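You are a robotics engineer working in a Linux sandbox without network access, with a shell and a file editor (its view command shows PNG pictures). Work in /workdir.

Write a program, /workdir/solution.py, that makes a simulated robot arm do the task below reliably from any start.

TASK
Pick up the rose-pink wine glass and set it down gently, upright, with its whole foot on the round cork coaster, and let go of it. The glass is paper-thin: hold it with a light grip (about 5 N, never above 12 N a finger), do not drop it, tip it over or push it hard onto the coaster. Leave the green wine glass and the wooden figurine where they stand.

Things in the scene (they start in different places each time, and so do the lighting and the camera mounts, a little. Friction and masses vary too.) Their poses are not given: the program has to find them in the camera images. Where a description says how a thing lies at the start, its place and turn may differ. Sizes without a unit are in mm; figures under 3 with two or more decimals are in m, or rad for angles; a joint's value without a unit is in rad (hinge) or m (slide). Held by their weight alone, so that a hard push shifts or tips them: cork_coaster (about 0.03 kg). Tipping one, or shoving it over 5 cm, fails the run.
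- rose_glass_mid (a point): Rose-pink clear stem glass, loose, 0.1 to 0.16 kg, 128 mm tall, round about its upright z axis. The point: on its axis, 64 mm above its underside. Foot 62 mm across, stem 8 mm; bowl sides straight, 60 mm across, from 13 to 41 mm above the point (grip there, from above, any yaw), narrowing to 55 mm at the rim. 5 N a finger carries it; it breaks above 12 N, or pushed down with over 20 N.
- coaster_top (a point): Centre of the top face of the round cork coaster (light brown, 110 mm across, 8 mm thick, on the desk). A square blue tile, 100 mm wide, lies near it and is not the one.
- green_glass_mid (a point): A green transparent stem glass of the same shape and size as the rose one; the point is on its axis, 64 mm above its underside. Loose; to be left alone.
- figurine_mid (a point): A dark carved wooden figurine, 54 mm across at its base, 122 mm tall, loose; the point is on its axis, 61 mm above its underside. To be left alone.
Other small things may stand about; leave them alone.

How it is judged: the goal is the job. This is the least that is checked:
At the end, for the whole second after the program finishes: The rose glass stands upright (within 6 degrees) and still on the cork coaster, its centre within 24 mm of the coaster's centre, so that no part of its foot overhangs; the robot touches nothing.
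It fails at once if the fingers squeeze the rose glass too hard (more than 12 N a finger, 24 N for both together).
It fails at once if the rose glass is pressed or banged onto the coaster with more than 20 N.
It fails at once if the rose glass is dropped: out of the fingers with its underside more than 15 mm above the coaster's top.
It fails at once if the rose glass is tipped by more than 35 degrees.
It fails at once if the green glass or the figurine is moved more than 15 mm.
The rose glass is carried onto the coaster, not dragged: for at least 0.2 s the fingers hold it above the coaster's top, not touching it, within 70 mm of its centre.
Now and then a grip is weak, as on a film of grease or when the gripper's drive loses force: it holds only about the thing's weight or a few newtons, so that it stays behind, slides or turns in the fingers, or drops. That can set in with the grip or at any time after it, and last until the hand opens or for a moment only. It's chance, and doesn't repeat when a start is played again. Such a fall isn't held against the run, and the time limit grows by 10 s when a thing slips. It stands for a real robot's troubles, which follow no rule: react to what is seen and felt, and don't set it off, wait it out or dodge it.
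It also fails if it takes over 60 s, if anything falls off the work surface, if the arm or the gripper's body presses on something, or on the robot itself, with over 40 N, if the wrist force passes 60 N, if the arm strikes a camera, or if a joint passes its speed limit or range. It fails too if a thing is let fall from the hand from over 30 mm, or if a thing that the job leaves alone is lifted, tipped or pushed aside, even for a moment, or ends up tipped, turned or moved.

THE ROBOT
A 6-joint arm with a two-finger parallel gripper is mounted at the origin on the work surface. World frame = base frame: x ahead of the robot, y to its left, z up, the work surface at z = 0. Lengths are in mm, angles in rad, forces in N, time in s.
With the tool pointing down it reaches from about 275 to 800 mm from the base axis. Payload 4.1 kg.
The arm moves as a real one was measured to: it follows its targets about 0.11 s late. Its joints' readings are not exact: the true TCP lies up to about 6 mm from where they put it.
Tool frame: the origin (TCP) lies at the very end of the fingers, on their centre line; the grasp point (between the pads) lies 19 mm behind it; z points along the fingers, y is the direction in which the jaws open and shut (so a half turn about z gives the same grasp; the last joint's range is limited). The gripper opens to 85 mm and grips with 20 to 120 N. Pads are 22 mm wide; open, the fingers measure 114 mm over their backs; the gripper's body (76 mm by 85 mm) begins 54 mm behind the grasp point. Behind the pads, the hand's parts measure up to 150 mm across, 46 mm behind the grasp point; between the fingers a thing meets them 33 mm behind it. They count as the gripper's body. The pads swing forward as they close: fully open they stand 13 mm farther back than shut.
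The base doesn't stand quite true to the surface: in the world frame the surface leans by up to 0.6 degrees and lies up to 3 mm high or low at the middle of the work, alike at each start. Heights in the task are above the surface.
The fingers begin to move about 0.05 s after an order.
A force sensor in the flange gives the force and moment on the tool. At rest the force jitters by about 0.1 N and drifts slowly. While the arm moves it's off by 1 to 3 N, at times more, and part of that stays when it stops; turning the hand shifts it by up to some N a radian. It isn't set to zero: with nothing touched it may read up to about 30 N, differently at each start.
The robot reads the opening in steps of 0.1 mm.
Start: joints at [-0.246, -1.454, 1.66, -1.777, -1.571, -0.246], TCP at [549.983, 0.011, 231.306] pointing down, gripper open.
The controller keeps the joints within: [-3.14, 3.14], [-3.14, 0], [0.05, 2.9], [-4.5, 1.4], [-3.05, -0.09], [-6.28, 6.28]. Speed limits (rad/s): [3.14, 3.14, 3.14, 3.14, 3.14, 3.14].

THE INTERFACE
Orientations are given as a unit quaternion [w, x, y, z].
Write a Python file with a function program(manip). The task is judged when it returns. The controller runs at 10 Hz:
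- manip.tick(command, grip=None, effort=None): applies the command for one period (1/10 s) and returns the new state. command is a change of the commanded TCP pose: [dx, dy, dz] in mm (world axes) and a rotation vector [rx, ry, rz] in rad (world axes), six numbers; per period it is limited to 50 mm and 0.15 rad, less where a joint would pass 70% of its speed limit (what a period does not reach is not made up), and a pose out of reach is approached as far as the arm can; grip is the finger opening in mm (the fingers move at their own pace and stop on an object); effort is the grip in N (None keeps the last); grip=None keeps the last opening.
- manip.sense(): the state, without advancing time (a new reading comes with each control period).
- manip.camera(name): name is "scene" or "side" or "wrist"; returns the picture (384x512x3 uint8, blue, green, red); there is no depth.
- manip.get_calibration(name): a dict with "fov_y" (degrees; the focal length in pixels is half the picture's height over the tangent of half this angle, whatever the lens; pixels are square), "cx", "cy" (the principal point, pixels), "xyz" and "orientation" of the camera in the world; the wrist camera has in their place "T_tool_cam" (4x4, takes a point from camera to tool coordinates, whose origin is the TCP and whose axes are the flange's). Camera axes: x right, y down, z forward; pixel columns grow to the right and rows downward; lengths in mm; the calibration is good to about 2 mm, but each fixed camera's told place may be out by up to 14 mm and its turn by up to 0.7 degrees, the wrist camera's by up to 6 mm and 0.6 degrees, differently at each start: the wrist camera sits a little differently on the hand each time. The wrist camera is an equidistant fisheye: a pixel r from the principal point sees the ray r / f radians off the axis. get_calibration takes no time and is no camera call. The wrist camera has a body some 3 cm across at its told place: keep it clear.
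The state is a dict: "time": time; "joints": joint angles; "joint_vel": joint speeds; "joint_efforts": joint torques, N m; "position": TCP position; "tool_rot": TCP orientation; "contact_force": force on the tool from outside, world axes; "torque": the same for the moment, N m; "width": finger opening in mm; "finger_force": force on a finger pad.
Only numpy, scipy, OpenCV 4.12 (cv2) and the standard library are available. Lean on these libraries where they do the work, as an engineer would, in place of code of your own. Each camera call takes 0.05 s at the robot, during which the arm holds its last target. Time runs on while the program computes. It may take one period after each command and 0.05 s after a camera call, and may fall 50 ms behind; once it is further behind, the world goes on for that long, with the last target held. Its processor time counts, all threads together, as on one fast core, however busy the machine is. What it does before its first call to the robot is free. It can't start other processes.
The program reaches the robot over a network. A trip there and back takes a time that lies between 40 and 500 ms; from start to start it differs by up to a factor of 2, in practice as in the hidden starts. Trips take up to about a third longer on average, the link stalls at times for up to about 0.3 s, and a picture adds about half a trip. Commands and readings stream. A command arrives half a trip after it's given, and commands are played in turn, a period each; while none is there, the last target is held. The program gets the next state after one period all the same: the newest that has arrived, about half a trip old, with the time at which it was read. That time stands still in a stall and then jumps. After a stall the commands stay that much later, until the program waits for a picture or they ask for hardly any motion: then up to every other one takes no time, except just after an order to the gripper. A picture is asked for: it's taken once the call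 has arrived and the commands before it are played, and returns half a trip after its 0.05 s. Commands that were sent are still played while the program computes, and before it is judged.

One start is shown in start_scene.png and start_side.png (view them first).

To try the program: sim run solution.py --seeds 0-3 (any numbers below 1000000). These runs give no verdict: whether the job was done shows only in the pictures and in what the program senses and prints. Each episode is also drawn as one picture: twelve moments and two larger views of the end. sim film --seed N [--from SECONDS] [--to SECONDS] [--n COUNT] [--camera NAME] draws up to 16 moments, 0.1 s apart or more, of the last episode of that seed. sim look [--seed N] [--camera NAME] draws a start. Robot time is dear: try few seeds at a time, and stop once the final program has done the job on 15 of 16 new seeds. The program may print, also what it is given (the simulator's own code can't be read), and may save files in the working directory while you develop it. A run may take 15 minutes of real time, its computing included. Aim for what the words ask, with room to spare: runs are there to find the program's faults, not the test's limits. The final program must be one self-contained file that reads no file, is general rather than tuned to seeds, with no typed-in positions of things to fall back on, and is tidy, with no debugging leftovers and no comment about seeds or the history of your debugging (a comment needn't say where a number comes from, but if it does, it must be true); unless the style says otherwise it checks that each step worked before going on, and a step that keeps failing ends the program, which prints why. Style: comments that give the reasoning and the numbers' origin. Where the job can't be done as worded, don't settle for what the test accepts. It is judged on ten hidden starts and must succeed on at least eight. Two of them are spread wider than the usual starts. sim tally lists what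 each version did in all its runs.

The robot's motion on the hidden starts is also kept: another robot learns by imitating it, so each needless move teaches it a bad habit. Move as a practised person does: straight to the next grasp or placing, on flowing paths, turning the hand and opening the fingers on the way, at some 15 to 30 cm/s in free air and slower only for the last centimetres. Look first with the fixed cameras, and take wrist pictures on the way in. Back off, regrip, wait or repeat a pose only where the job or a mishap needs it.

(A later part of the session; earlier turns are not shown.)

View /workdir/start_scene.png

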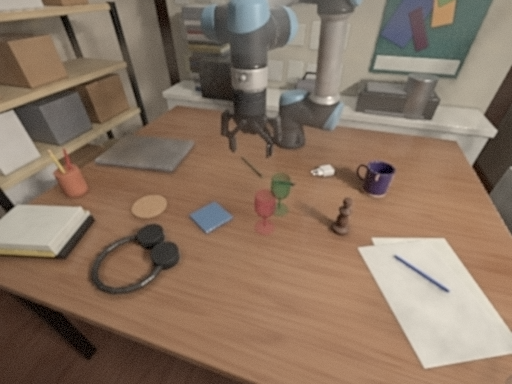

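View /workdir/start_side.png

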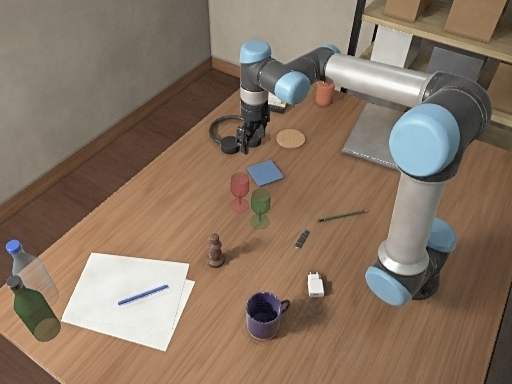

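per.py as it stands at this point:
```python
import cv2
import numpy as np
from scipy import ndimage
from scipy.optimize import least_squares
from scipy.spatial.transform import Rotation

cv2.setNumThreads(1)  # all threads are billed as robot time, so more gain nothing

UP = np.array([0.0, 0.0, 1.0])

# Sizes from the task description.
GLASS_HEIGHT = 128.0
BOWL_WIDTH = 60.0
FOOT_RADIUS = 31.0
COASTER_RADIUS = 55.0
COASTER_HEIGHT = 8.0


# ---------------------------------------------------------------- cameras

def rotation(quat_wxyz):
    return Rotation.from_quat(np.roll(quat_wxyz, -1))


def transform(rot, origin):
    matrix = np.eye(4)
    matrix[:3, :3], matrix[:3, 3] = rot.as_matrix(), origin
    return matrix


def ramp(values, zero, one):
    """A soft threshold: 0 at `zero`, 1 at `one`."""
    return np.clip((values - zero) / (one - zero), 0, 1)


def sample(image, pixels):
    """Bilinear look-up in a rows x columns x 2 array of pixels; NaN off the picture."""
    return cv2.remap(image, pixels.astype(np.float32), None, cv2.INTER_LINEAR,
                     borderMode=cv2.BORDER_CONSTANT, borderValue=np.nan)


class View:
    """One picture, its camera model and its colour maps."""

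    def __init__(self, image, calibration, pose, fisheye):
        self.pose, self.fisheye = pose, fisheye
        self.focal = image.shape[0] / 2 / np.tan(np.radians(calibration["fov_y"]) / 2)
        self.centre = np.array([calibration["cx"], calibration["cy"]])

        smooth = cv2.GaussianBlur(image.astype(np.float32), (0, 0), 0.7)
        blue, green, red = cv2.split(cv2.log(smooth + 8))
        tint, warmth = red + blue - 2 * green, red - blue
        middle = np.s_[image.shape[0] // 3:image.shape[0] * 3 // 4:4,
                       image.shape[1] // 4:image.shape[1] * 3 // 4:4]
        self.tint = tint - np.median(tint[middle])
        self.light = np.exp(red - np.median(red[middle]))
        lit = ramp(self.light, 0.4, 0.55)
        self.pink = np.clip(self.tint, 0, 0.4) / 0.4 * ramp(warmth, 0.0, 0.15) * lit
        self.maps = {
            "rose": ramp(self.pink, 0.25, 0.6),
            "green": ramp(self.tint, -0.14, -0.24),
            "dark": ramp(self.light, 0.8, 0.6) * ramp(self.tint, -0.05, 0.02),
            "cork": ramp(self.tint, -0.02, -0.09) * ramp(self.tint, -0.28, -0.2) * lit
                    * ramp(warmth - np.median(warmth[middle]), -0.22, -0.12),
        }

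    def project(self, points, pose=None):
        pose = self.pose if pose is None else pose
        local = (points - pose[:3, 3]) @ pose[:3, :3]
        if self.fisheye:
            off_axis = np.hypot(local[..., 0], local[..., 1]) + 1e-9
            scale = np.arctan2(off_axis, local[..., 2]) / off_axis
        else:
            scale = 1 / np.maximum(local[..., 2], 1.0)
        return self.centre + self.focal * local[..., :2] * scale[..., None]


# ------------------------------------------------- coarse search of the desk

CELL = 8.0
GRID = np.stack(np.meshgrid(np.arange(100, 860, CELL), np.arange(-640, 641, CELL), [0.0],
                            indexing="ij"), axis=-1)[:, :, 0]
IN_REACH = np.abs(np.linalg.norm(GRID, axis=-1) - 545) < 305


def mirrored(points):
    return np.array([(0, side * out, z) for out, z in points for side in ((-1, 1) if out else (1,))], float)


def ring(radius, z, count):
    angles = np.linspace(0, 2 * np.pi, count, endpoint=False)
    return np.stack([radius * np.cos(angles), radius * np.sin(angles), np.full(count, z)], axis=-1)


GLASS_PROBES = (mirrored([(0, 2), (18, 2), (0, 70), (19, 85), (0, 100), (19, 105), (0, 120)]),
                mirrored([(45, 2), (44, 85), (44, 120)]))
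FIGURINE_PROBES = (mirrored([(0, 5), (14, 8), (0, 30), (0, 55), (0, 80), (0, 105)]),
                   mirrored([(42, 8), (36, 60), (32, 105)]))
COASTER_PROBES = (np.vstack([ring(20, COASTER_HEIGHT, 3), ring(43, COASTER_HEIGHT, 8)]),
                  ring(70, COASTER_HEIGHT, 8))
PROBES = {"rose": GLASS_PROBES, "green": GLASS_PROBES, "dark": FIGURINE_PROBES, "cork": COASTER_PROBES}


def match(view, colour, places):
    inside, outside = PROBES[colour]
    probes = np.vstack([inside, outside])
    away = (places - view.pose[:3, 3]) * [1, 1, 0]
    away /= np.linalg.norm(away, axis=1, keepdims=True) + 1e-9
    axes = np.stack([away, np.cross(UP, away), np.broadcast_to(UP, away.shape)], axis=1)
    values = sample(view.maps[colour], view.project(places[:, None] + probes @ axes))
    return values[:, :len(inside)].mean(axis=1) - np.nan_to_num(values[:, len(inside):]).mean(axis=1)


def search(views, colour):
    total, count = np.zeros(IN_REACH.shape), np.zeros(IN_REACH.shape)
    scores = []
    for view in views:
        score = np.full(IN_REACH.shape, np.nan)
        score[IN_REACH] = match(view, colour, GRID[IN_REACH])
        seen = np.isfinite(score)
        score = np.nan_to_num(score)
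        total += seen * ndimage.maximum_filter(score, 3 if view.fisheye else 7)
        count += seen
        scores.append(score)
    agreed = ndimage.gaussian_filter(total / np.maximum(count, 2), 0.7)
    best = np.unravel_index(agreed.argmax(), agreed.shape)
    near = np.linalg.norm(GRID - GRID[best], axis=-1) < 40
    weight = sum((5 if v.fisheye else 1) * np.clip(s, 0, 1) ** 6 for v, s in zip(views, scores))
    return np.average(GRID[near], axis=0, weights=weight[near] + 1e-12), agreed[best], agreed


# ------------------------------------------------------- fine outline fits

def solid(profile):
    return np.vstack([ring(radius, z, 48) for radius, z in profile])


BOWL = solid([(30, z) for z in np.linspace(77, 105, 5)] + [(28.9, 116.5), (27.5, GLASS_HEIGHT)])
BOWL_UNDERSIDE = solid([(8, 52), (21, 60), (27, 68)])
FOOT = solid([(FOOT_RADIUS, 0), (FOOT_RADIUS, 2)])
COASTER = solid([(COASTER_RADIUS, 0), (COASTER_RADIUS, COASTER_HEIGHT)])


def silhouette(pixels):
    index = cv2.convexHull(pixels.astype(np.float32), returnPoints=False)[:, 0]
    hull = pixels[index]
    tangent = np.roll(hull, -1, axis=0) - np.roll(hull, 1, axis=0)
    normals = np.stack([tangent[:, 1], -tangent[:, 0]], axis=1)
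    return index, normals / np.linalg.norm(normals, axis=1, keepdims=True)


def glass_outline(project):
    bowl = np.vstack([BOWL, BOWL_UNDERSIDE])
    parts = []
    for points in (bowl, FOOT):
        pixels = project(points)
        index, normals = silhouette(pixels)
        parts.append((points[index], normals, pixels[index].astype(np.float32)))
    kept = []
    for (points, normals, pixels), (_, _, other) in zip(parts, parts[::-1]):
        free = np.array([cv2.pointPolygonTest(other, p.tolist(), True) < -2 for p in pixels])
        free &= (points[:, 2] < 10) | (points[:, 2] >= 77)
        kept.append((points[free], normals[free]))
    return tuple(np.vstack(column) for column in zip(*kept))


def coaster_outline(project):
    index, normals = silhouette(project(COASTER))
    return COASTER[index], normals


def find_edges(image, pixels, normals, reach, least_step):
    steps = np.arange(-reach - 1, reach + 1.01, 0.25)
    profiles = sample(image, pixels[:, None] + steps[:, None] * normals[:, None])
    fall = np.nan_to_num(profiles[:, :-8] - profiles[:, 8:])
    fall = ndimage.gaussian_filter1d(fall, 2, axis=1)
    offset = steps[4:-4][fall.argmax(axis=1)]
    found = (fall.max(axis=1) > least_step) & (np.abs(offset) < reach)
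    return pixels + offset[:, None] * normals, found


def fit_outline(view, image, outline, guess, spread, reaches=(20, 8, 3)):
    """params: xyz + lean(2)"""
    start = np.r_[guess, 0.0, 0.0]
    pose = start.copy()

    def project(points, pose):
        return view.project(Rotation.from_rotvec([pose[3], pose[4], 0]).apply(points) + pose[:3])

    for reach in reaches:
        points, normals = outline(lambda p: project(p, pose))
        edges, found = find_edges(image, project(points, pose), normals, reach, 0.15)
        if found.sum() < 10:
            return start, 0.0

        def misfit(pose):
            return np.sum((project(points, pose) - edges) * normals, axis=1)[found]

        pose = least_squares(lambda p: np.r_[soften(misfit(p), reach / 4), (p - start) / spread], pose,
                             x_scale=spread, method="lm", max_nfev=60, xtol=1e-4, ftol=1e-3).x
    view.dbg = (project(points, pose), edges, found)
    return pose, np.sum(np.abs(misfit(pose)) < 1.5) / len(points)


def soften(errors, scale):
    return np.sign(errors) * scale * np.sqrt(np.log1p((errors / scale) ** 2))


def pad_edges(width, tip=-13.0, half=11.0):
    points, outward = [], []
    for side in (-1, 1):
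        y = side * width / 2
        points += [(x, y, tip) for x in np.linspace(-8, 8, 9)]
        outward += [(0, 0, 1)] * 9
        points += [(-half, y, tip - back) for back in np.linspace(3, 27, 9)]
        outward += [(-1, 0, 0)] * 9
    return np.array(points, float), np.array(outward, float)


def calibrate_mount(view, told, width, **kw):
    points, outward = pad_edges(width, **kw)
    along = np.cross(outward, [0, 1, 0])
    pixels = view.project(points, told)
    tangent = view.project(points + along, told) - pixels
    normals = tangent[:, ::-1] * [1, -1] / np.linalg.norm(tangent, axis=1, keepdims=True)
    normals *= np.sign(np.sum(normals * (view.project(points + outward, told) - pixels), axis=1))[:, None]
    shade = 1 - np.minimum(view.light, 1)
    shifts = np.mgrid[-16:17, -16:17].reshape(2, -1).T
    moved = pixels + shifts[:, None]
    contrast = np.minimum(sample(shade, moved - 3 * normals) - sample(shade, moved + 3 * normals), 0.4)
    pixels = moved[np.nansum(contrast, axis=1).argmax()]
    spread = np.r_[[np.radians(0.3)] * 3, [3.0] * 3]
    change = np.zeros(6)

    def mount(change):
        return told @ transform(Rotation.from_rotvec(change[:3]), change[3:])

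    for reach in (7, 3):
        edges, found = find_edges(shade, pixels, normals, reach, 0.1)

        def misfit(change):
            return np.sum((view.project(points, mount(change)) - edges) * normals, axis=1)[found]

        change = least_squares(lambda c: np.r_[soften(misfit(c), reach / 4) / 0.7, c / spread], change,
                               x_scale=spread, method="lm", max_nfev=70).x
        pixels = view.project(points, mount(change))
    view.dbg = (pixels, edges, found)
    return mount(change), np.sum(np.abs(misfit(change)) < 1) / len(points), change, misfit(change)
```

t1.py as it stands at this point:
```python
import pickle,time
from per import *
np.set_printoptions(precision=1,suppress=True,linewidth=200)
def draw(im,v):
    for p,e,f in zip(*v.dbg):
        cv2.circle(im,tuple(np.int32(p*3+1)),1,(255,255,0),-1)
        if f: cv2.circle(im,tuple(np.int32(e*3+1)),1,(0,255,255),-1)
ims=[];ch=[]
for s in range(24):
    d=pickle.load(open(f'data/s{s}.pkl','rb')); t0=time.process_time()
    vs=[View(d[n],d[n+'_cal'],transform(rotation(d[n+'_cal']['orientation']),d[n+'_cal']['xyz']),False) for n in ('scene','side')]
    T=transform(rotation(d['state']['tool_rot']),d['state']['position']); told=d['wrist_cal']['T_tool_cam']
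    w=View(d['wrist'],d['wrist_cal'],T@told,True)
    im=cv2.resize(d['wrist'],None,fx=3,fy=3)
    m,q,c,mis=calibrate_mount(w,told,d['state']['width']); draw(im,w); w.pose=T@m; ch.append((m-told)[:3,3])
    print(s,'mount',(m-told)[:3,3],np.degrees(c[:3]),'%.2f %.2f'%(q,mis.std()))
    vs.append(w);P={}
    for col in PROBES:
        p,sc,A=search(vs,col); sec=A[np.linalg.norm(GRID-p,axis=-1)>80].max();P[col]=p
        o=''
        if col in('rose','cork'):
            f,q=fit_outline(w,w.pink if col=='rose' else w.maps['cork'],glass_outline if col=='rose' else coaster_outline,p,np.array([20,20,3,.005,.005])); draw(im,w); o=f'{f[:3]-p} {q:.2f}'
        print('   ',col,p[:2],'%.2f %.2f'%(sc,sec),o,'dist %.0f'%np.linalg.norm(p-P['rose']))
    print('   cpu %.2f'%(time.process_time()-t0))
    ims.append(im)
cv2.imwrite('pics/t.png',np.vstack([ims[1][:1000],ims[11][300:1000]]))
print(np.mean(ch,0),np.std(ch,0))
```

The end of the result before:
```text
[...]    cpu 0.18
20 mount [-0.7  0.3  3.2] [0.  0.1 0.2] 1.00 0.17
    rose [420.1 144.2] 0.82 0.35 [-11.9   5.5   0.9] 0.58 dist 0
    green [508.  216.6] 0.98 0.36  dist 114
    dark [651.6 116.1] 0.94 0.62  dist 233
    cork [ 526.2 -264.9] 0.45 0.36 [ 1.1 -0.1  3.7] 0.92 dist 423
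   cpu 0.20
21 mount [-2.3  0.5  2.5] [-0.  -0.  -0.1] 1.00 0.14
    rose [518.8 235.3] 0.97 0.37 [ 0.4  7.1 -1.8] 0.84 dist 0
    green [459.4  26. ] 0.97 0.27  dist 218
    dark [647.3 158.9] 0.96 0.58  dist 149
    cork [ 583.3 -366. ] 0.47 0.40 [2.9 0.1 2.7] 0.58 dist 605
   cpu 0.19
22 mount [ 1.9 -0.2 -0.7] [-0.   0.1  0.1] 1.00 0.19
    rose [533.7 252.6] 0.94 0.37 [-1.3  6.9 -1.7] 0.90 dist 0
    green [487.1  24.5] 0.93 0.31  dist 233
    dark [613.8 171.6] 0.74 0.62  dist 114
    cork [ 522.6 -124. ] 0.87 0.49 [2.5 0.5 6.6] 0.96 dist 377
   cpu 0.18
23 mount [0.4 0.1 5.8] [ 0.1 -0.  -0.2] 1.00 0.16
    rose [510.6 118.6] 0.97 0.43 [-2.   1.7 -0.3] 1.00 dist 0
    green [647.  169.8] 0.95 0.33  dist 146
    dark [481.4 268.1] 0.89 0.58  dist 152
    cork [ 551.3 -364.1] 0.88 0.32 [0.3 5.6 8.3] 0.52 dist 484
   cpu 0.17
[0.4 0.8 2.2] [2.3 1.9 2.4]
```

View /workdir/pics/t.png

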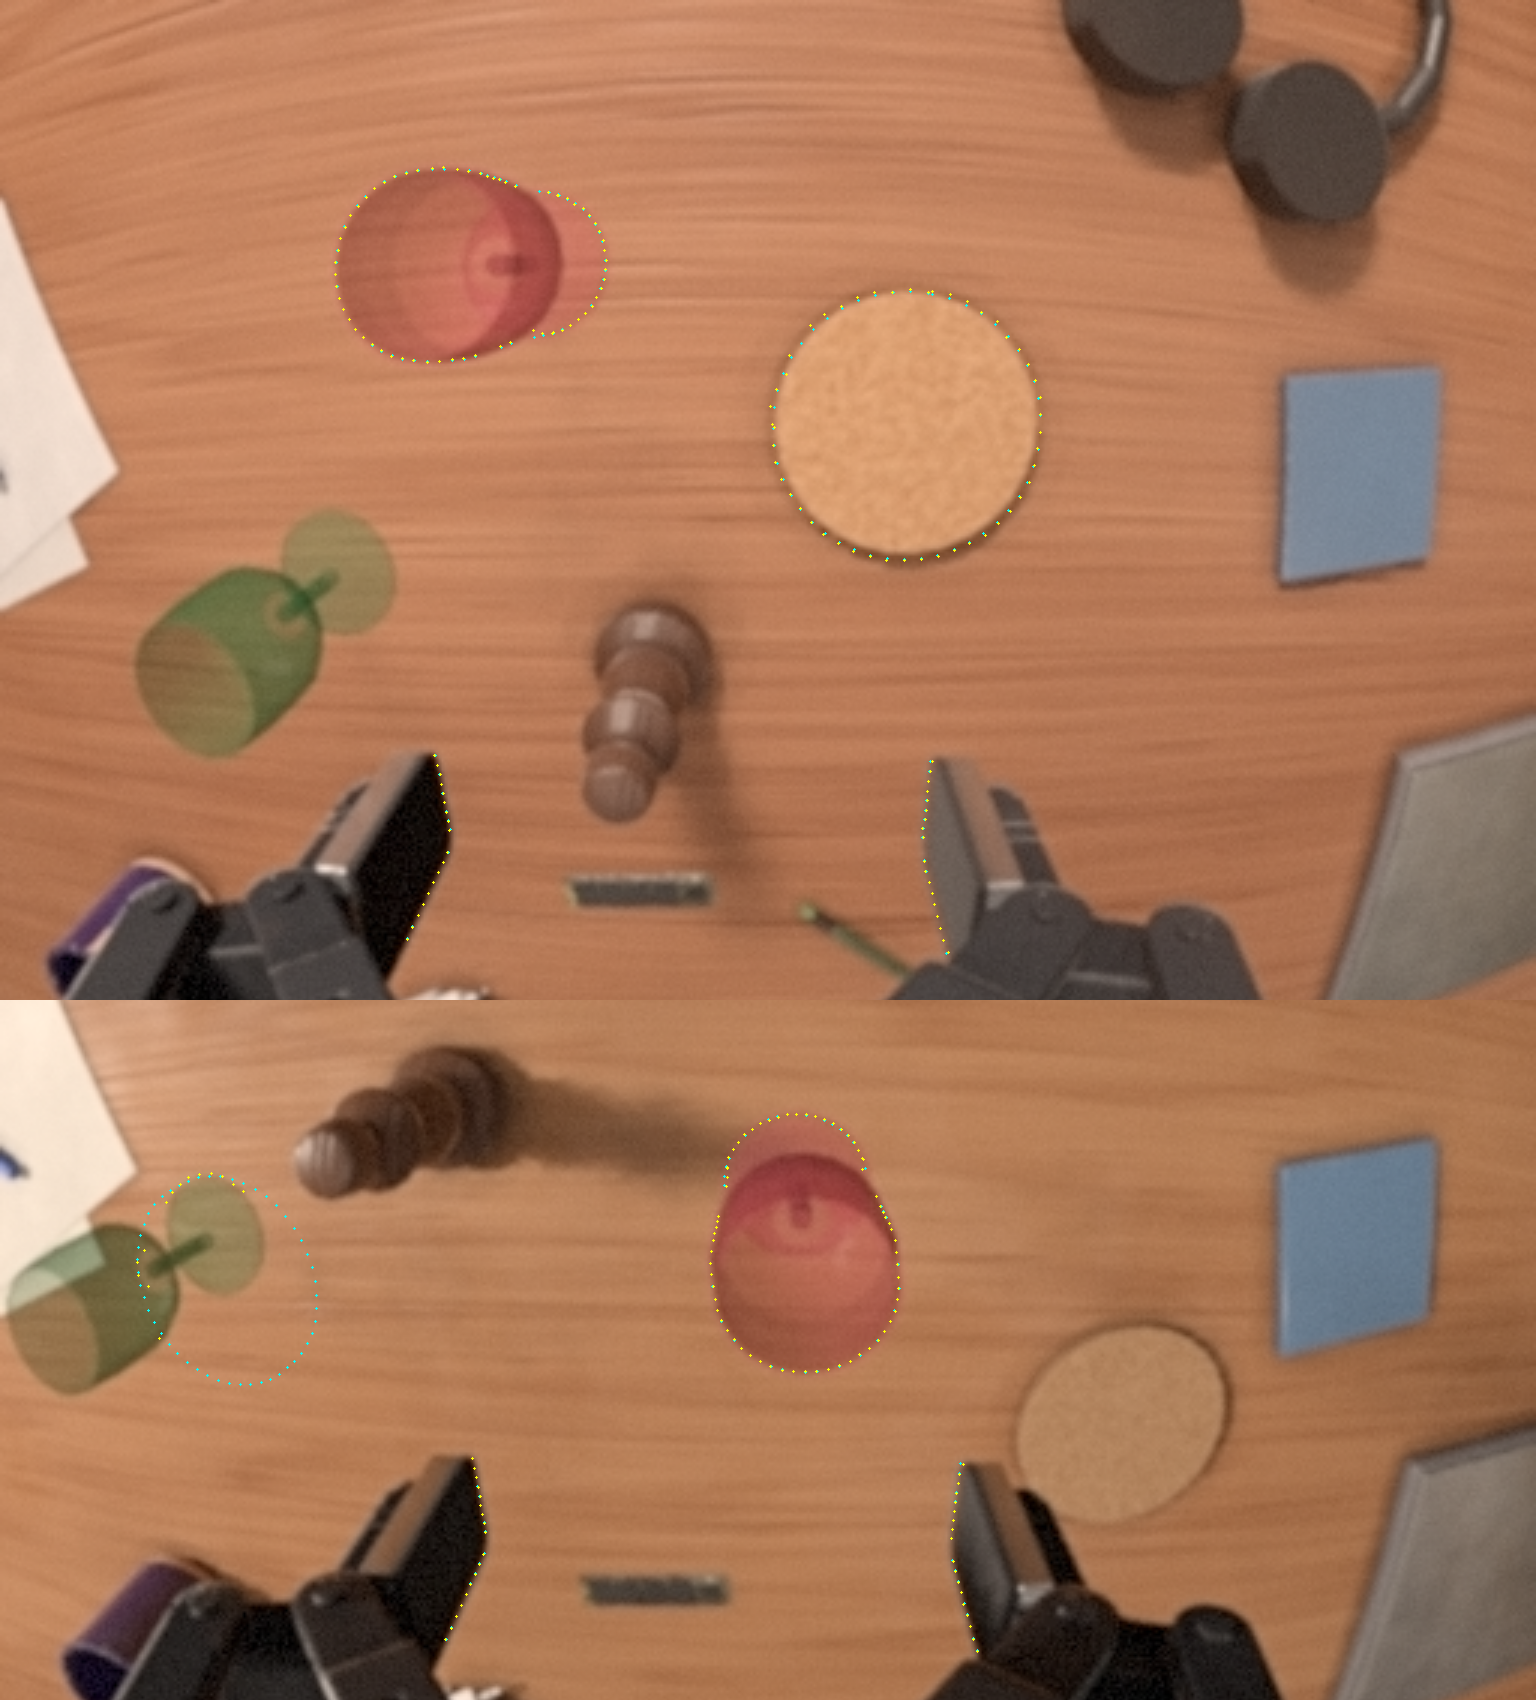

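```bash
cd /workdir; cat > t2.py <<'E'
import pickle,time
from per import *
np.set_printoptions(precision=2,suppress=True,linewidth=200)
rows=[]
for s in range(24):
    d=pickle.load(open(f'data/s{s}.pkl','rb'))
    vs=[View(d[n],d[n+'_cal'],transform(rotation(d[n+'_cal']['orientation']),d[n+'_cal']['xyz']),False) for n in ('scene','side')]
    T=transform(rotation(d['state']['tool_rot']),d['state']['position']); told=d['wrist_cal']['T_tool_cam']
    vs.append(View(d['wrist'],d['wrist_cal'],T@told,True))
    L=[]
    for v,n in zip(vs,('scene','side','wrist')):
        b,g,r=cv2.split(cv2.log(cv2.GaussianBlur(d[n].astype(np.float32),(0,0),1)+8)); L.append((r+b-2*g,r-b,r))
        v.maps['cork']=-np.clip(v.tint,-.15,.05)*8*ramp(r-b,.2,.3)*(1-cv2.dilate(v.maps['green'],np.ones((5,5))))
    p,sc,A=search(vs,'cork'); o=''
    for v,l in zip(vs,L):
        pl=p+np.mgrid[-30:31:3,-30:31:3,0:1].reshape(3,-1).T; q=pl[np.nanargmax(np.nan_to_num(match(v,'cork',pl)))]
        f=lambda pts:np.array([np.nanmedian(sample(x,v.project(q+pts)[None])) for x in l])
        i,ou=f(ring(35,8,30)),f(ring(72,0,30)); o+=f' {i-ou} {ou[:2]}|'
    print(s,p[:2].round(),'%.2f'%sc,o)
E
python3 t2.py
```

```text
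0 [ 450. -258.] 0.40  [-0.05 -0.07  0.05] [0.05 0.5 ]| [-0.05 -0.11  0.08] [0.04 0.59]| [-0.05 -0.12  0.07] [0.04 0.71]|
1 [570. -69.] 0.62  [-0.07 -0.06  0.14] [0.07 0.54]| [-0.08 -0.04  0.18] [0.06 0.54]| [-0.09 -0.04  0.12] [0.07 0.67]|
2 [445. 182.] 0.23  [-0.02 -0.02  0.04] [0.03 0.59]| [-0.01  0.02 -0.07] [0.   0.61]| [-0.04  0.03 -0.01] [0.03 0.69]|
3 [418. 338.] 0.24  [-0.  0. -0.] [0.02 0.51]| [-0.  0.  0.] [0.01 0.5 ]| [-0.19 -0.04 -0.33] [0.03 0.55]|
4 [ 508. -307.] 0.36  [-0.04 -0.06  0.03] [0.04 0.53]| [-0.05 -0.06  0.01] [0.03 0.55]| [-0.05 -0.07 -0.  ] [0.03 0.68]|
5 [ 424. -246.] 0.39  [-0.04 -0.09  0.23] [0.03 0.54]| [-0.06 -0.06  0.26] [0.02 0.55]| [-0.06 -0.1   0.22] [0.02 0.71]|
6 [525. -30.] 0.42  [-0.06 -0.08  0.03] [0.02 0.57]| [-0.07 -0.09 -0.01] [-0.01  0.58]| [-0.07 -0.09  0.02] [0.01 0.71]|
7 [ 517. -133.] 0.44  [-0.05 -0.04  0.12] [0.05 0.49]| [-0.05 -0.07  0.15] [0.02 0.51]| [-0.07 -0.01  0.1 ] [0.04 0.57]|
8 [ 531. -277.] 0.62  [-0.07 -0.08  0.15] [0.03 0.52]| [-0.08 -0.08  0.17] [0.04 0.55]| [-0.1  -0.09  0.14] [0.04 0.67]|
9 [ 491. -269.] 0.39  [-0.05 -0.08  0.21] [0.04 0.56]| [-0.05 -0.06  0.25] [0.02 0.58]| [-0.06 -0.09  0.2 ] [0.01 0.74]|
10 [ 529. -274.] 0.76  [-0.09 -0.07  0.12] [0.05 0.52]| [-0.1  -0.07  0.15] [0.03 0.56]| [-0.11 -0.08  0.12] [0.03 0.7 ]|
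11 [ 424. -186.] 0.33  [-0.04 -0.1   0.05] [0.04 0.57]| [-0.03 -0.11  0.08] [0.01 0.6 ]| [-0.05 -0.1   0.09] [0.01 0.71]|
12 [562. -74.] 0.18  [-0.11 -0.76 -0.26] [0.06 0.5 ]| [-0.1  -0.85 -0.26] [0.05 0.5 ]| [-0.09 -0.93 -0.29] [0.06 0.66]|
13 [ 440. -285.] 0.52  [-0.06 -0.07  0.15] [0.03 0.52]| [-0.07 -0.06  0.17] [0.03 0.55]| [-0.08 -0.07  0.13] [0.05 0.68]|
14 [ 496. -235.] 0.53  [-0.06 -0.07  0.21] [0.04 0.56]| [-0.08 -0.03  0.26] [0.03 0.55]| [-0.07 -0.07  0.21] [0.02 0.71]|
15 [ 587. -358.] 0.36  [-0.04 -0.08  0.13] [0.06 0.53]| [-0.05 -0.07  0.16] [0.02 0.56]| [-0.05 -0.08  0.11] [0.05 0.68]|
16 [ 554. -217.] 0.35  [-0.05 -0.12  0.03] [0.05 0.58]| [-0.04 -0.13  0.05] [0.03 0.61]| [-0.04 -0.15  0.03] [0.04 0.72]|
17 [416. 306.] 0.22  [-0.  0.  0.] [0.03 0.47]| [ 0.  0. -0.] [0.03 0.52]| [-0.19 -0.01 -0.31] [0.06 0.36]|
18 [ 561. -327.] 0.18  [-0.03 -0.09  0.07] [0.03 0.56]| [-0.02 -0.08  0.08] [0.01 0.57]| [-0.03 -0.1   0.05] [0.03 0.71]|
19 [ 574. -116.] 0.52  [-0.06 -0.07 -0.01] [0.03 0.49]| [-0.07 -0.07 -0.01] [0.01 0.54]| [-0.07 -0.09 -0.03] [0.03 0.64]|
20 [ 525. -265.] 0.41  [-0.05 -0.06  0.13] [0.07 0.51]| [-0.05 -0.08  0.17] [0.05 0.55]| [-0.06 -0.05  0.13] [0.08 0.63]|
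21 [ 584. -368.] 0.42  [-0.05 -0.07  0.02] [0.05 0.59]| [-0.05 -0.09  0.04] [0.01 0.62]| [-0.06 -0.08  0.02] [0.03 0.77]|
22 [ 522. -123.] 0.68  [-0.09 -0.07  0.13] [0.07 0.5 ]| [-0.09 -0.07  0.14] [0.06 0.55]| [-0.12 -0.04  0.11] [0.08 0.61]|
23 [ 549. -372.] 0.66  [-0.08 -0.07  0.16] [0.03 0.54]| [-0.08 -0.09  0.23] [0.01 0.59]| [-0.1  -0.08  0.19] [0.01 0.72]|
```

```bash
cd /workdir; python3 - <<'E'
s=open('per.py').read()
a=s.index('            "cork": ramp'); b=s.index('        }\n',a)
s=s[:a]+'            "cork": np.where(brown, (yellow + 0.2 * np.log(self.light)) / 0.05, np.nan),\n'+s[b:]
s=s.replace('''        self.maps = {''','''        yellow = green - red - np.median((green - red)[middle])
        brown = (np.abs(yellow) < 0.19) & (np.abs(self.tint) < 0.18) & (self.light > 0.45)
        self.maps = {''')
a=s.index('def mirrored'); b=s.index('def ring')
s=s[:a]+'''def flanks(rows):
    return np.array([[(0, side * row[k], row[0]) for row in rows for side in (-1, 1)] for k in (1, 2)], float)


'''+s[b:]
a=s.index('GLASS_PROBES ='); b=s.index('PROBES = {')
s=s[:a]+'''GLASS_PROBES = flanks([(2, 18, 45), (70, 5, 42), (90, 19, 44), (115, 16, 44)])
FIGURINE_PROBES = flanks([(8, 13, 42), (35, 3, 38), (70, 3, 36), (105, 2, 32)])
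COASTER_PROBES = np.array([ring(43, COASTER_HEIGHT, 14), ring(68, COASTER_HEIGHT, 14)])
'''+s[b:]
a=s.index('def match'); b=s.index('def search')
s=s[:a]+'''def match(view, colour, places):
    away = (places - view.pose[:3, 3]) * [1, 1, 0]
    away /= np.linalg.norm(away, axis=1, keepdims=True) + 1e-9
    axes = np.stack([away, np.cross(UP, away), np.broadcast_to(UP, away.shape)], axis=1)
    pixels = view.project(places[:, None] + PROBES[colour].reshape(-1, 3) @ axes)
    inside, outside = np.hsplit(sample(view.maps[colour], pixels), 2)
    score = np.nan_to_num(np.clip(inside - outside, -1, 1)).mean(axis=1)
    in_picture = np.all((pixels > 0) & (pixels < view.light.shape[::-1]), axis=(1, 2))
    return np.where(in_picture, score, np.nan)


'''+s[b:]
open('per.py','w').write(s)
E
sed -i "s/ims\[1\]\[:1000\],ims\[11\]\[300:1000\]/ims[18][:800],ims[2][300:800],ims[11][500:1000]/" t1.py
OPENBLAS_NUM_THREADS=1 python3 t1.py > o.txt; grep cork o.txt; for c in rose green dark; do grep $c o.txt | cut -d']' -f2 | cut -c1-11| tr '\n' '|'; echo; done
```

View /workdir/pics/t.png

```text
    cork [ 447.8 -255.1] 1.00 0.43 [ 2.2 -5.6 -2. ] 1.00 dist 581
    cork [574.4 -73. ] 1.00 0.42 [-0.4 -1.2  3.9] 1.00 dist 166
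    cork [ 533.9 -300.2] 1.00 0.50 [-4.6 -8.3  0.4] 1.00 dist 393
    cork [ 583.  -157.9] 0.86 0.43 [-7.5  3.5  0.9] 1.00 dist 355
    cork [ 502.4 -311.4] 0.98 0.42 [ 1.2 -5.6 -2.1] 1.00 dist 470
    cork [ 421.5 -247.2] 1.00 0.43 [-1.3 -0.5  0.5] 1.00 dist 619
    cork [524.5 -27.9] 0.88 0.46 [ 1.5 -0.3  2.1] 1.00 dist 285
    cork [ 515.8 -132. ] 0.99 0.46 [ 1.1 -3.7  1.2] 1.00 dist 492
    cork [ 534.2 -278. ] 1.00 0.48 [-0.9  0.9  1.9] 1.00 dist 337
    cork [ 491.4 -264.2] 0.97 0.46 [ 0.7 -7.3  0.3] 1.00 dist 629
    cork [ 529.7 -275.1] 1.00 0.47 [ -0.5 -10.1  -0.3] 1.00 dist 586
    cork [ 430.5 -187.6] 0.97 0.49 [-4.6 -0.9 -0.5] 0.94 dist 205
    cork [ 509.7 -239.9] 1.00 0.45 [-4.7 -3.6  1.6] 1.00 dist 600
    cork [ 441.1 -279.1] 1.00 0.41 [-1.6 -5.6 -2. ] 1.00 dist 673
    cork [ 501.3 -231.4] 1.00 0.43 [-4.7 -4.2 -0.4] 1.00 dist 366
    cork [ 586.9 -356.5] 1.00 0.39 [ -0.2 -11.5  -1.8] 1.00 dist 464
    cork [ 559.6 -216.9] 1.00 0.45 [-5.9 -3.5 -0.4] 1.00 dist 462
    cork [ 570.6 -391.2] 1.00 0.52 [-9.8 -3.5  0.5] 0.78 dist 367
    cork [ 565.4 -321.3] 1.00 0.49 [ -2.  -10.2  -2. ] 1.00 dist 416
    cork [ 575.1 -117.4] 0.99 0.45 [-1.6 -0.9  0.5] 1.00 dist 382
    cork [ 527.2 -265.3] 1.00 0.43 [-3.1 -1.5 -0.4] 1.00 dist 424
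    cork [ 574.9 -357.5] 1.00 0.47 [  7.1 -13.4  -1.7] 1.00 dist 597
    cork [ 519.9 -121.3] 0.93 0.50 [ 2.6 -2.6  1.7] 1.00 dist 374
    cork [ 547.8 -358.2] 1.00 0.43 [  1.8 -11.3   0.6] 1.00 dist 478
 0.97 0.54 | 0.99 0.34 | 1.00 0.51 | 0.97 0.41 | 0.98 0.46 | 1.00 0.50 | 0.99 0.42 | 0.98 0.58 | 1.00 0.35 | 1.00 0.54 | 0.94 0.40 | 0.99 0.53 | 0.91 0.53 | 0.84 0.47 | 0.99 0.47 | 1.00 0.47 | 1.00 0.45 | 1.00 0.30 | 0.99 0.57 | 0.97 0.50 | 0.82 0.33 | 0.99 0.43 | 0.93 0.49 | 0.98 0.45 |
 0.97 0.29 | 0.99 0.39 | 0.96 0.45 | 0.90 0.35 | 0.95 0.32 | 0.99 0.33 | 0.94 0.25 | 0.97 0.38 | 0.97 0.35 | 0.92 0.33 | 0.90 0.27 | 0.93 0.29 | 0.99 0.39 | 0.99 0.37 | 0.97 0.56 | 0.99 0.45 | 0.95 0.36 | 0.98 0.40 | 0.97 0.43 | 0.88 0.40 | 1.00 0.36 | 0.98 0.32 | 0.95 0.34 | 0.97 0.36 |
 0.95 0.63 | 0.87 0.58 | 0.92 0.57 | 0.86 0.61 | 0.84 0.57 | 0.93 0.49 | 0.89 0.62 | 0.89 0.58 | 0.91 0.51 | 0.88 0.54 | 0.77 0.50 | 0.87 0.59 | 0.80 0.54 | 0.84 0.54 | 0.78 0.55 | 0.94 0.38 | 0.84 0.53 | 0.82 0.62 | 0.88 0.54 | 0.93 0.57 | 0.90 0.62 | 0.95 0.54 | 0.77 0.61 | 0.88 0.60 |
```

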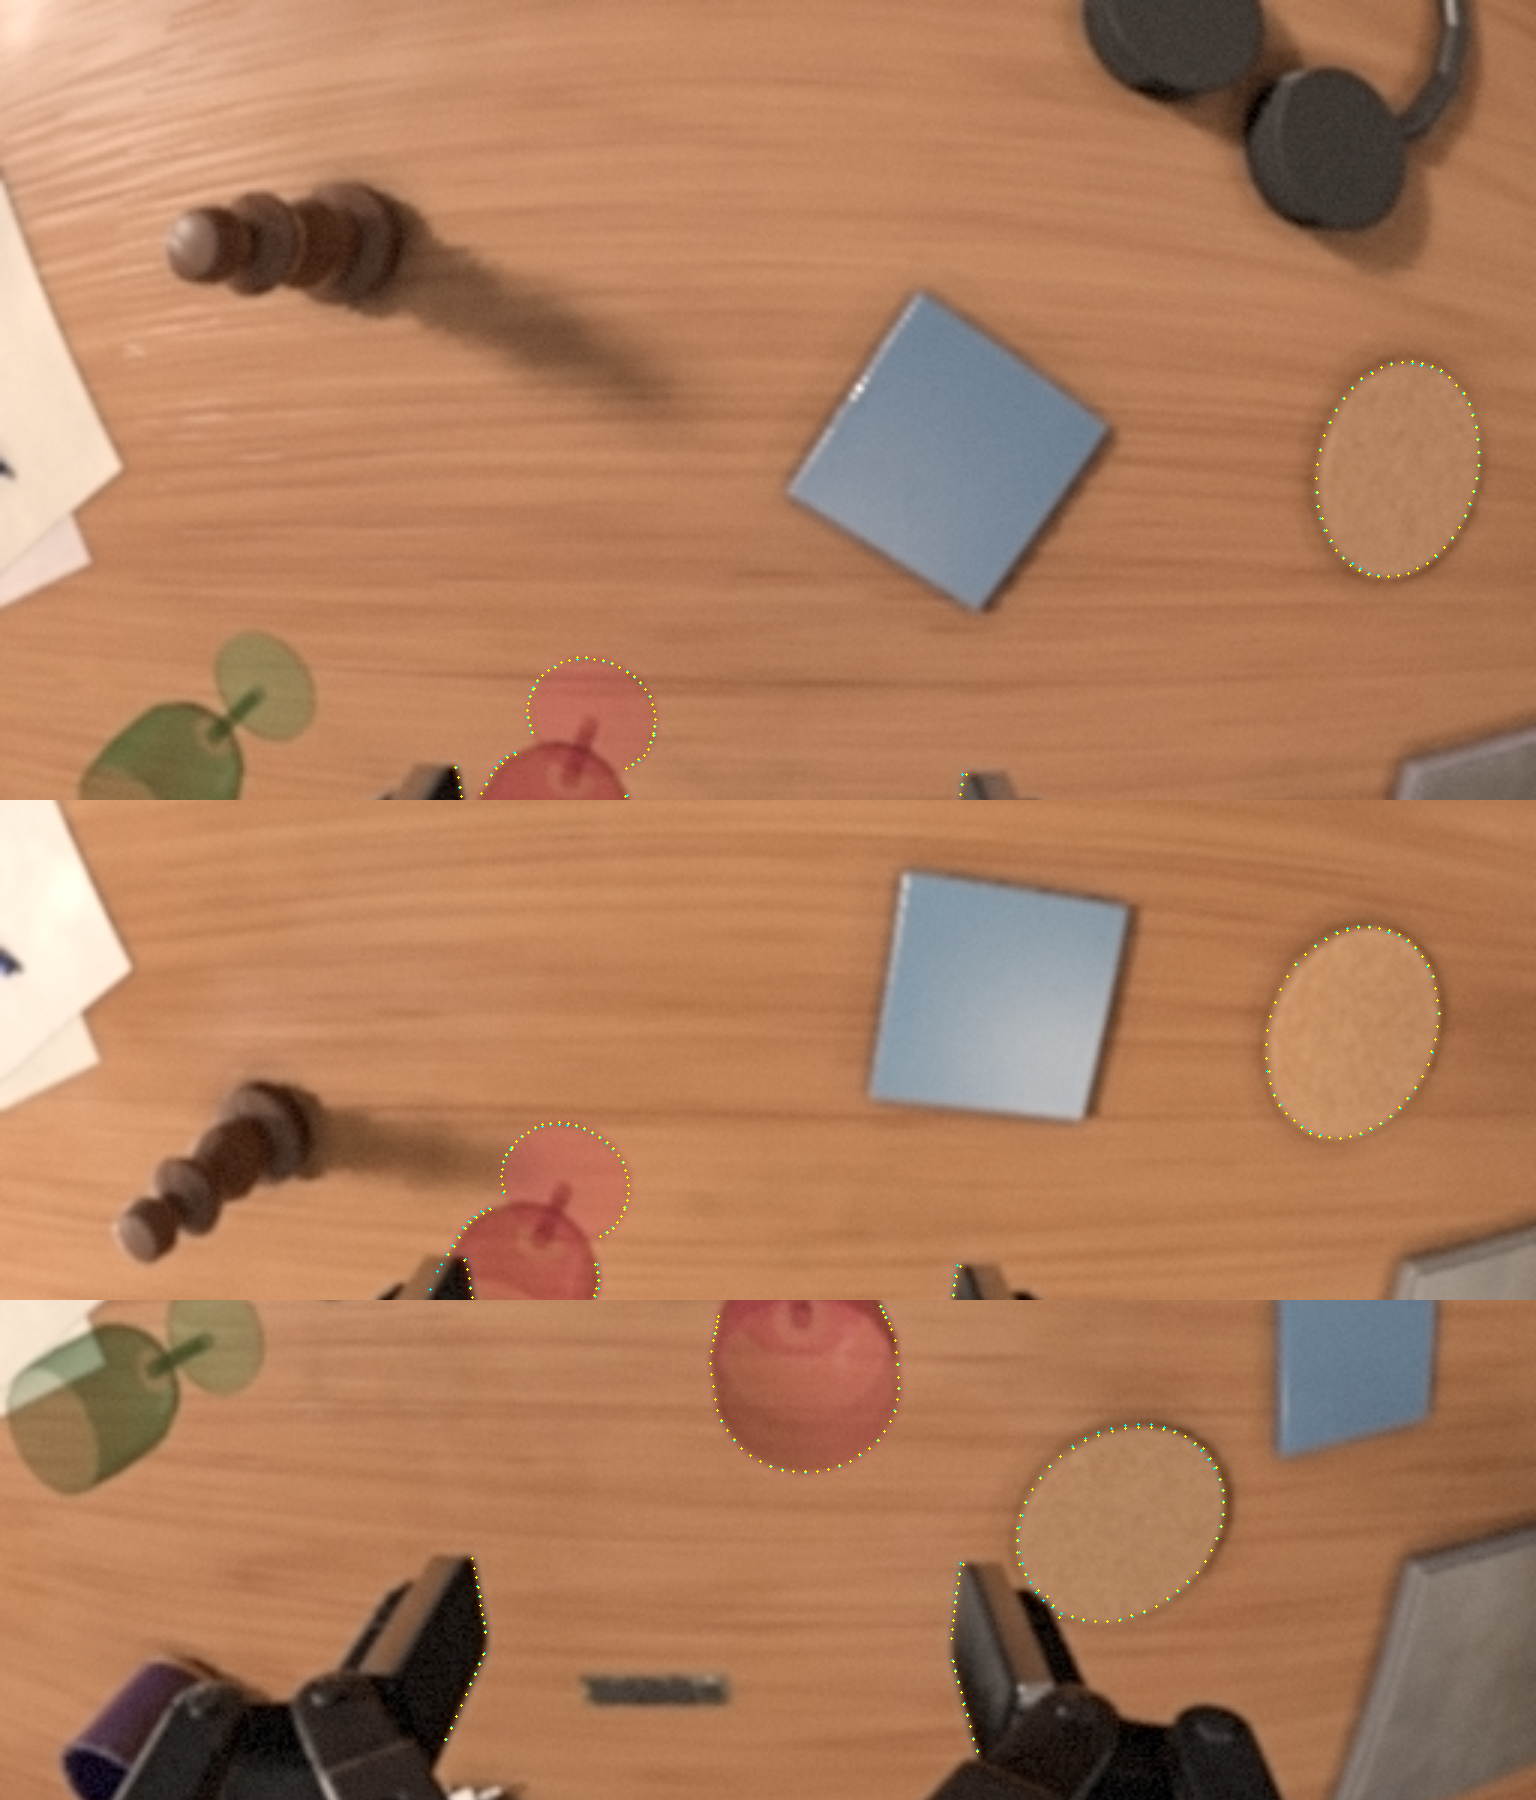

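```bash
cd /workdir; cp per.py e1.py; cat >> e1.py <<'E'
import pickle
def program(manip):
    np.set_printoptions(precision=2,suppress=True,linewidth=200)
    C={n:manip.get_calibration(n) for n in('scene','side','wrist')}
    vs=[View(manip.camera(n),C[n],transform(rotation(C[n]['orientation']),C[n]['xyz']),False) for n in ('scene','side')]
    mount=C['wrist']['T_tool_cam']
    def wrist(name):
        im=manip.camera('wrist'); s=manip.sense(); cv2.imwrite(f'pics/{name}.png',im); T=transform(rotation(s['tool_rot']),s['position'])
        print(name,s['time'],s['position'])
        return View(im,C['wrist'],T@mount,True),T
    w,T=wrist('w0'); mount=calibrate_mount(w,mount,manip.sense()['width']+0.8)[0]; w.pose=T@mount
    p=search(vs+[w],'rose')[0]
    cmd=manip.sense()['position'].copy()
    def pr(s,*a): print(*a,'%.2f'%s['time'],s['position'],s['contact_force'],'%.2f %.2f'%(s['width'],s['finger_force']))
    def go(t,n,log=False):
        a=cmd.copy()
        for i in range(1,n+1):
            u=i/n; q=a+(t-a)*(3*u*u-2*u**3); s=manip.tick(np.r_[q-cmd,0,0,0]); cmd[:]=q
            if log: pr(s,cmd[2].round(1))
    def fit(name,p,sp=(20,20,3,.005,.005)):
        w,T=wrist(name); f,q=fit_outline(w,w.pink,glass_outline,p,np.array(sp)); print(f[:3],np.degrees(f[3:]),q); return f[:3]
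    go(p+[0,0,160],10); print(p); p=fit('w1',p)
    go(p+[0,0,84],12,True); p=fit('w2',p)
    for g in [64,64,63]: pr(manip.tick([0]*6,grip=g,effort=5),g)
    g=62.5
    while g>50:
        s=manip.tick([0]*6,grip=g,effort=5); pr(s,round(g,2))
        if s['finger_force']>4: break
        g-=0.15
    for i in range(6): pr(manip.tick([0]*6))
    fit('w3',p)
    go(cmd+[0,0,10],6,True)
    fit('w4',p+[0,0,10],(20,20,20,.1,.1))
    go(cmd-[0,0,12],14,True)
    for i in range(4): pr(manip.tick([0]*6))
    for i in range(40):
        g-=0.1; s=manip.tick([0]*6,grip=g); pr(s,round(g,2))
        if s['finger_force']>8: break
    for i in range(4): pr(manip.tick([0]*6,grip=85))
E
sim run e1.py --seeds 1; python3 -c "
import cv2,numpy as np
i=[cv2.imread(f'pics/w{k}.png') for k in (1,2,3,4)];cv2.imwrite('pics/t.png',np.vstack([np.hstack(i[:2]),np.hstack(i[2:])]))"
```

View /workdir/pics/t.png

```text
seed 1: ran (10.8 s, 0.07 s of it while the program computed)
  peaks (forces smoothed over 0.04 s; joint_speed as a share of its limit): {'wrist_N': 20.0, 'joint_speed': 0.13}
  printed:
    w0 0.4833 [549.98   0.01 231.31]
    [642.52  78.22   0.  ]
    w1 1.7417 [641.35  77.36 160.67]
    [644.75  82.87   0.05] [-0.17 -0.18] 1.0
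    158.5 1.84 [642.3   78.12 159.99] [ 0.14 -5.17 -1.99] 85.39 0.00
    154.4 1.94 [642.52  78.24 159.64] [ 0.77 -5.15 -1.83] 85.39 0.00
    148.1 2.05 [642.66  78.37 157.57] [ 0.66 -4.78 -1.37] 85.39 0.00
    140.3 2.15 [642.76  78.64 153.19] [ 0.59 -4.36 -2.11] 85.39 0.00
    131.4 2.24 [642.97  78.98 147.48] [ 1.96 -4.55 -1.72] 85.39 0.00
    122.0 2.34 [643.2   79.46 139.72] [ 0.66 -4.39 -1.6 ] 85.39 0.00
    112.6 2.45 [643.42  79.99 131.1 ] [ 0.81 -5.37 -1.43] 85.39 0.00
    103.7 2.54 [643.68  80.48 123.1 ] [ 0.55 -4.48 -1.74] 85.39 0.00
    95.9 2.65 [643.94  81.09 113.08] [ 0.98 -4.71 -1.06] 85.39 0.00
    89.7 2.74 [644.14  81.59 104.98] [ 0.43 -5.59 -1.36] 85.39 0.00
    85.5 2.84 [644.34  82.07  97.11] [ 0.95 -5.03 -1.8 ] 85.39 0.00
    84.0 2.94 [644.51  82.46  90.76] [-0.1  -5.1  -1.73] 85.39 0.00
    w2 3.1333 [644.65  82.84  84.56]
    [642.47  80.28   2.5 ] [-0.19 -0.21] 0.8395061728395061
    64 3.24 [644.71  82.87  84.08] [ 0.83 -4.67 -1.65] 85.39 0.00
    64 3.34 [644.74  82.87  84.05] [ 0.93 -4.57 -1.93] 76.53 0.00
    63 3.44 [644.74  82.86  84.04] [ 0.9  -6.15 -1.45] 64.38 0.10
    62.5 3.53 [644.75  82.85  84.06] [ 0.89 -4.87 -1.64] 63.04 0.09
    62.35 3.64 [644.76  82.83  84.07] [ 1.25 -4.96 -1.71] 62.52 0.19
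    62.2 3.73 [644.77  82.83  84.09] [ 0.74 -5.2  -1.56] 62.31 0.19
    62.05 3.84 [644.77  82.83  84.09] [ 0.97 -5.22 -1.48] 62.21 0.19
    61.9 3.92 [644.77  82.83  84.09] [ 1.12 -5.25 -1.49] 62.11 0.17
    61.75 4.03 [644.77  82.82  84.09] [ 0.49 -5.27 -1.66] 61.90 0.17
    61.6 4.14 [644.77  82.83  84.09] [ 0.91 -4.8  -1.63] 61.80 0.19
    61.45 4.23 [644.77  82.83  84.09] [ 0.97 -5.43 -1.44] 61.59 0.19
    61.3 4.33 [644.77  82.83  84.09] [ 1.02 -4.89 -1.75] 61.49 0.19
    61.15 4.44 [644.77  82.83  84.09] [ 0.91 -5.19 -1.65] 61.28 0.19
    61.0 4.54 [644.77  82.83  84.09] [ 0.63 -5.08 -1.9 ] 61.18 0.19
    60.85 4.63 [644.77  82.83  84.09] [ 1.06 -4.83 -1.89] 60.98 0.19
    60.7 4.74 [644.77  82.82  84.09] [ 1.15 -5.32 -1.78] 60.87 0.19
    60.55 4.83 [644.77  82.83  84.09] [ 1.01 -4.86 -1.88] 60.67 0.18
    60.4 4.93 [644.77  82.83  84.09] [ 0.76 -4.98 -1.58] 60.56 0.19
    60.25 5.04 [644.77  82.83  84.09] [ 0.73 -4.99 -1.41] 60.36 0.19
    60.1 5.12 [644.77  82.83  84.09] [ 0.94 -5.13 -1.51] 60.25 0.18
    59.95 5.22 [644.77  82.83  84.09] [ 0.84 -5.16 -1.6 ] 60.15 0.18
    59.8 5.33 [644.78  82.83  84.11] [ 0.57 -4.68 -1.57] 59.95 0.72
    59.65 5.42 [644.79  82.82  84.13] [ 0.64 -4.96 -1.3 ] 59.84 3.03
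    59.5 5.53 [644.8   82.83  84.16] [ 0.66 -5.   -0.27] 59.74 5.96
    5.63 [644.8   82.83  84.18] [ 0.62 -4.81 -0.29] 59.64 8.98
    5.72 [644.8   82.83  84.18] [ 0.36 -4.84 -0.39] 59.64 9.02
    5.83 [644.8   82.83  84.18] [ 0.29 -5.06 -0.32] 59.64 9.02
    5.92 [644.8   82.82  84.18] [ 0.26 -4.99 -0.59] 59.64 9.02
    6.03 [644.8   82.82  84.18] [ 0.18 -5.04 -0.78] 59.64 9.02
    6.14 [644.8   82.82  84.18] [ 0.11 -5.01 -0.37] 59.64 9.02
    w3 6.3333 [644.81  82.83  84.19]
    [642.4   82.52   3.75] [-0.25 -0.06] 0.675
    84.8 6.42 [644.8   82.83  84.18] [ 0.36 -5.09 -0.41] 59.64 9.03
    86.6 6.52 [644.73  82.85  84.25] [ 0.63 -4.97 -3.17] 59.64 9.04
    89.0 6.63 [644.63  82.88  85.19] [ 1.24 -4.75 -3.44] 59.64 9.08
    91.5 6.73 [644.64  82.88  87.08] [ 0.49 -5.45 -3.36] 59.64 9.08
    93.3 6.83 [644.66  82.88  89.28] [ 0.74 -4.57 -4.51] 59.64 9.08
    94.0 6.92 [644.68  82.88  91.3 ] [ 0.84 -4.56 -4.01] 59.64 9.08
    w4 7.1083 [644.7   82.88  93.7 ]
    [641.37  82.66   9.49] [-0.16  1.11] 0.6410256410256411
    93.9 7.21 [644.7   82.88  93.9 ] [ 0.82 -5.53 -3.86] 59.64 9.08
    93.4 7.31 [644.67  82.88  93.85] [ 0.91 -5.09 -3.42] 59.64 9.08
    92.6 7.39 [644.68  82.88  93.66] [ 0.72 -5.6  -3.74] 59.64 9.08
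    91.7 7.50 [644.68  82.88  93.11] [ 0.54 -5.03 -3.25] 59.64 9.08
    90.5 7.60 [644.67  82.88  92.33] [ 0.78 -4.95 -3.46] 59.64 9.08
    89.3 7.71 [644.67  82.88  91.34] [ 1.19 -4.95 -3.17] 59.64 9.08
    88.0 7.80 [644.67  82.88  90.33] [ 0.77 -5.19 -2.27] 59.64 9.08
    86.8 7.91 [644.67  82.88  89.01] [ 1.08 -5.34 -3.07] 59.64 9.08
    85.5 8.00 [644.66  82.88  87.86] [ 1.13 -5.1  -2.47] 59.64 9.08
    84.4 8.10 [644.67  82.88  86.59] [ 0.75 -5.14 -2.48] 59.64 9.08
    83.5 8.18 [644.65  82.88  85.61] [ 1.46 -4.99 -2.83] 59.64 9.08
    82.7 8.28 [644.66  82.88  84.54] [ 0.45 -4.8  -2.78] 59.64 9.08
    82.2 8.40 [644.99  82.86  84.04] [-1.02 -4.96  8.03] 59.64 9.89
    82.0 8.50 [645.27  82.85  83.92] [-2.89 -4.86 14.13] 59.64 10.38
    8.59 [645.45  82.85  83.87] [-3.71 -4.86 16.68] 59.64 10.59
    8.70 [645.53  82.84  83.85] [-4.29 -4.81 17.82] 59.64 10.67
    8.80 [645.54  82.85  83.85] [-4.43 -4.87 17.48] 59.64 10.68
    8.91 [645.54  82.84  83.85] [-4.21 -4.97 17.58] 59.64 10.68
    59.4 9.01 [645.54  82.85  83.85] [-4.38 -4.97 17.89] 59.64 10.68
    9.10 [645.54  82.84  83.85] [-4.43 -4.76 17.76] 59.64 10.68
    9.20 [645.05  82.88  82.94] [ 0.79 -4.62 -1.74] 65.51 0.00
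    9.30 [644.75  82.87  82.13] [ 0.84 -4.44 -1.73] 79.10 0.00
    9.40 [644.75  82.87  82.07] [ 0.73 -4.57 -2.03] 84.97 0.00
seed 1 drawn, picture: /workdir/pics/film_28_1.png
1 run
```

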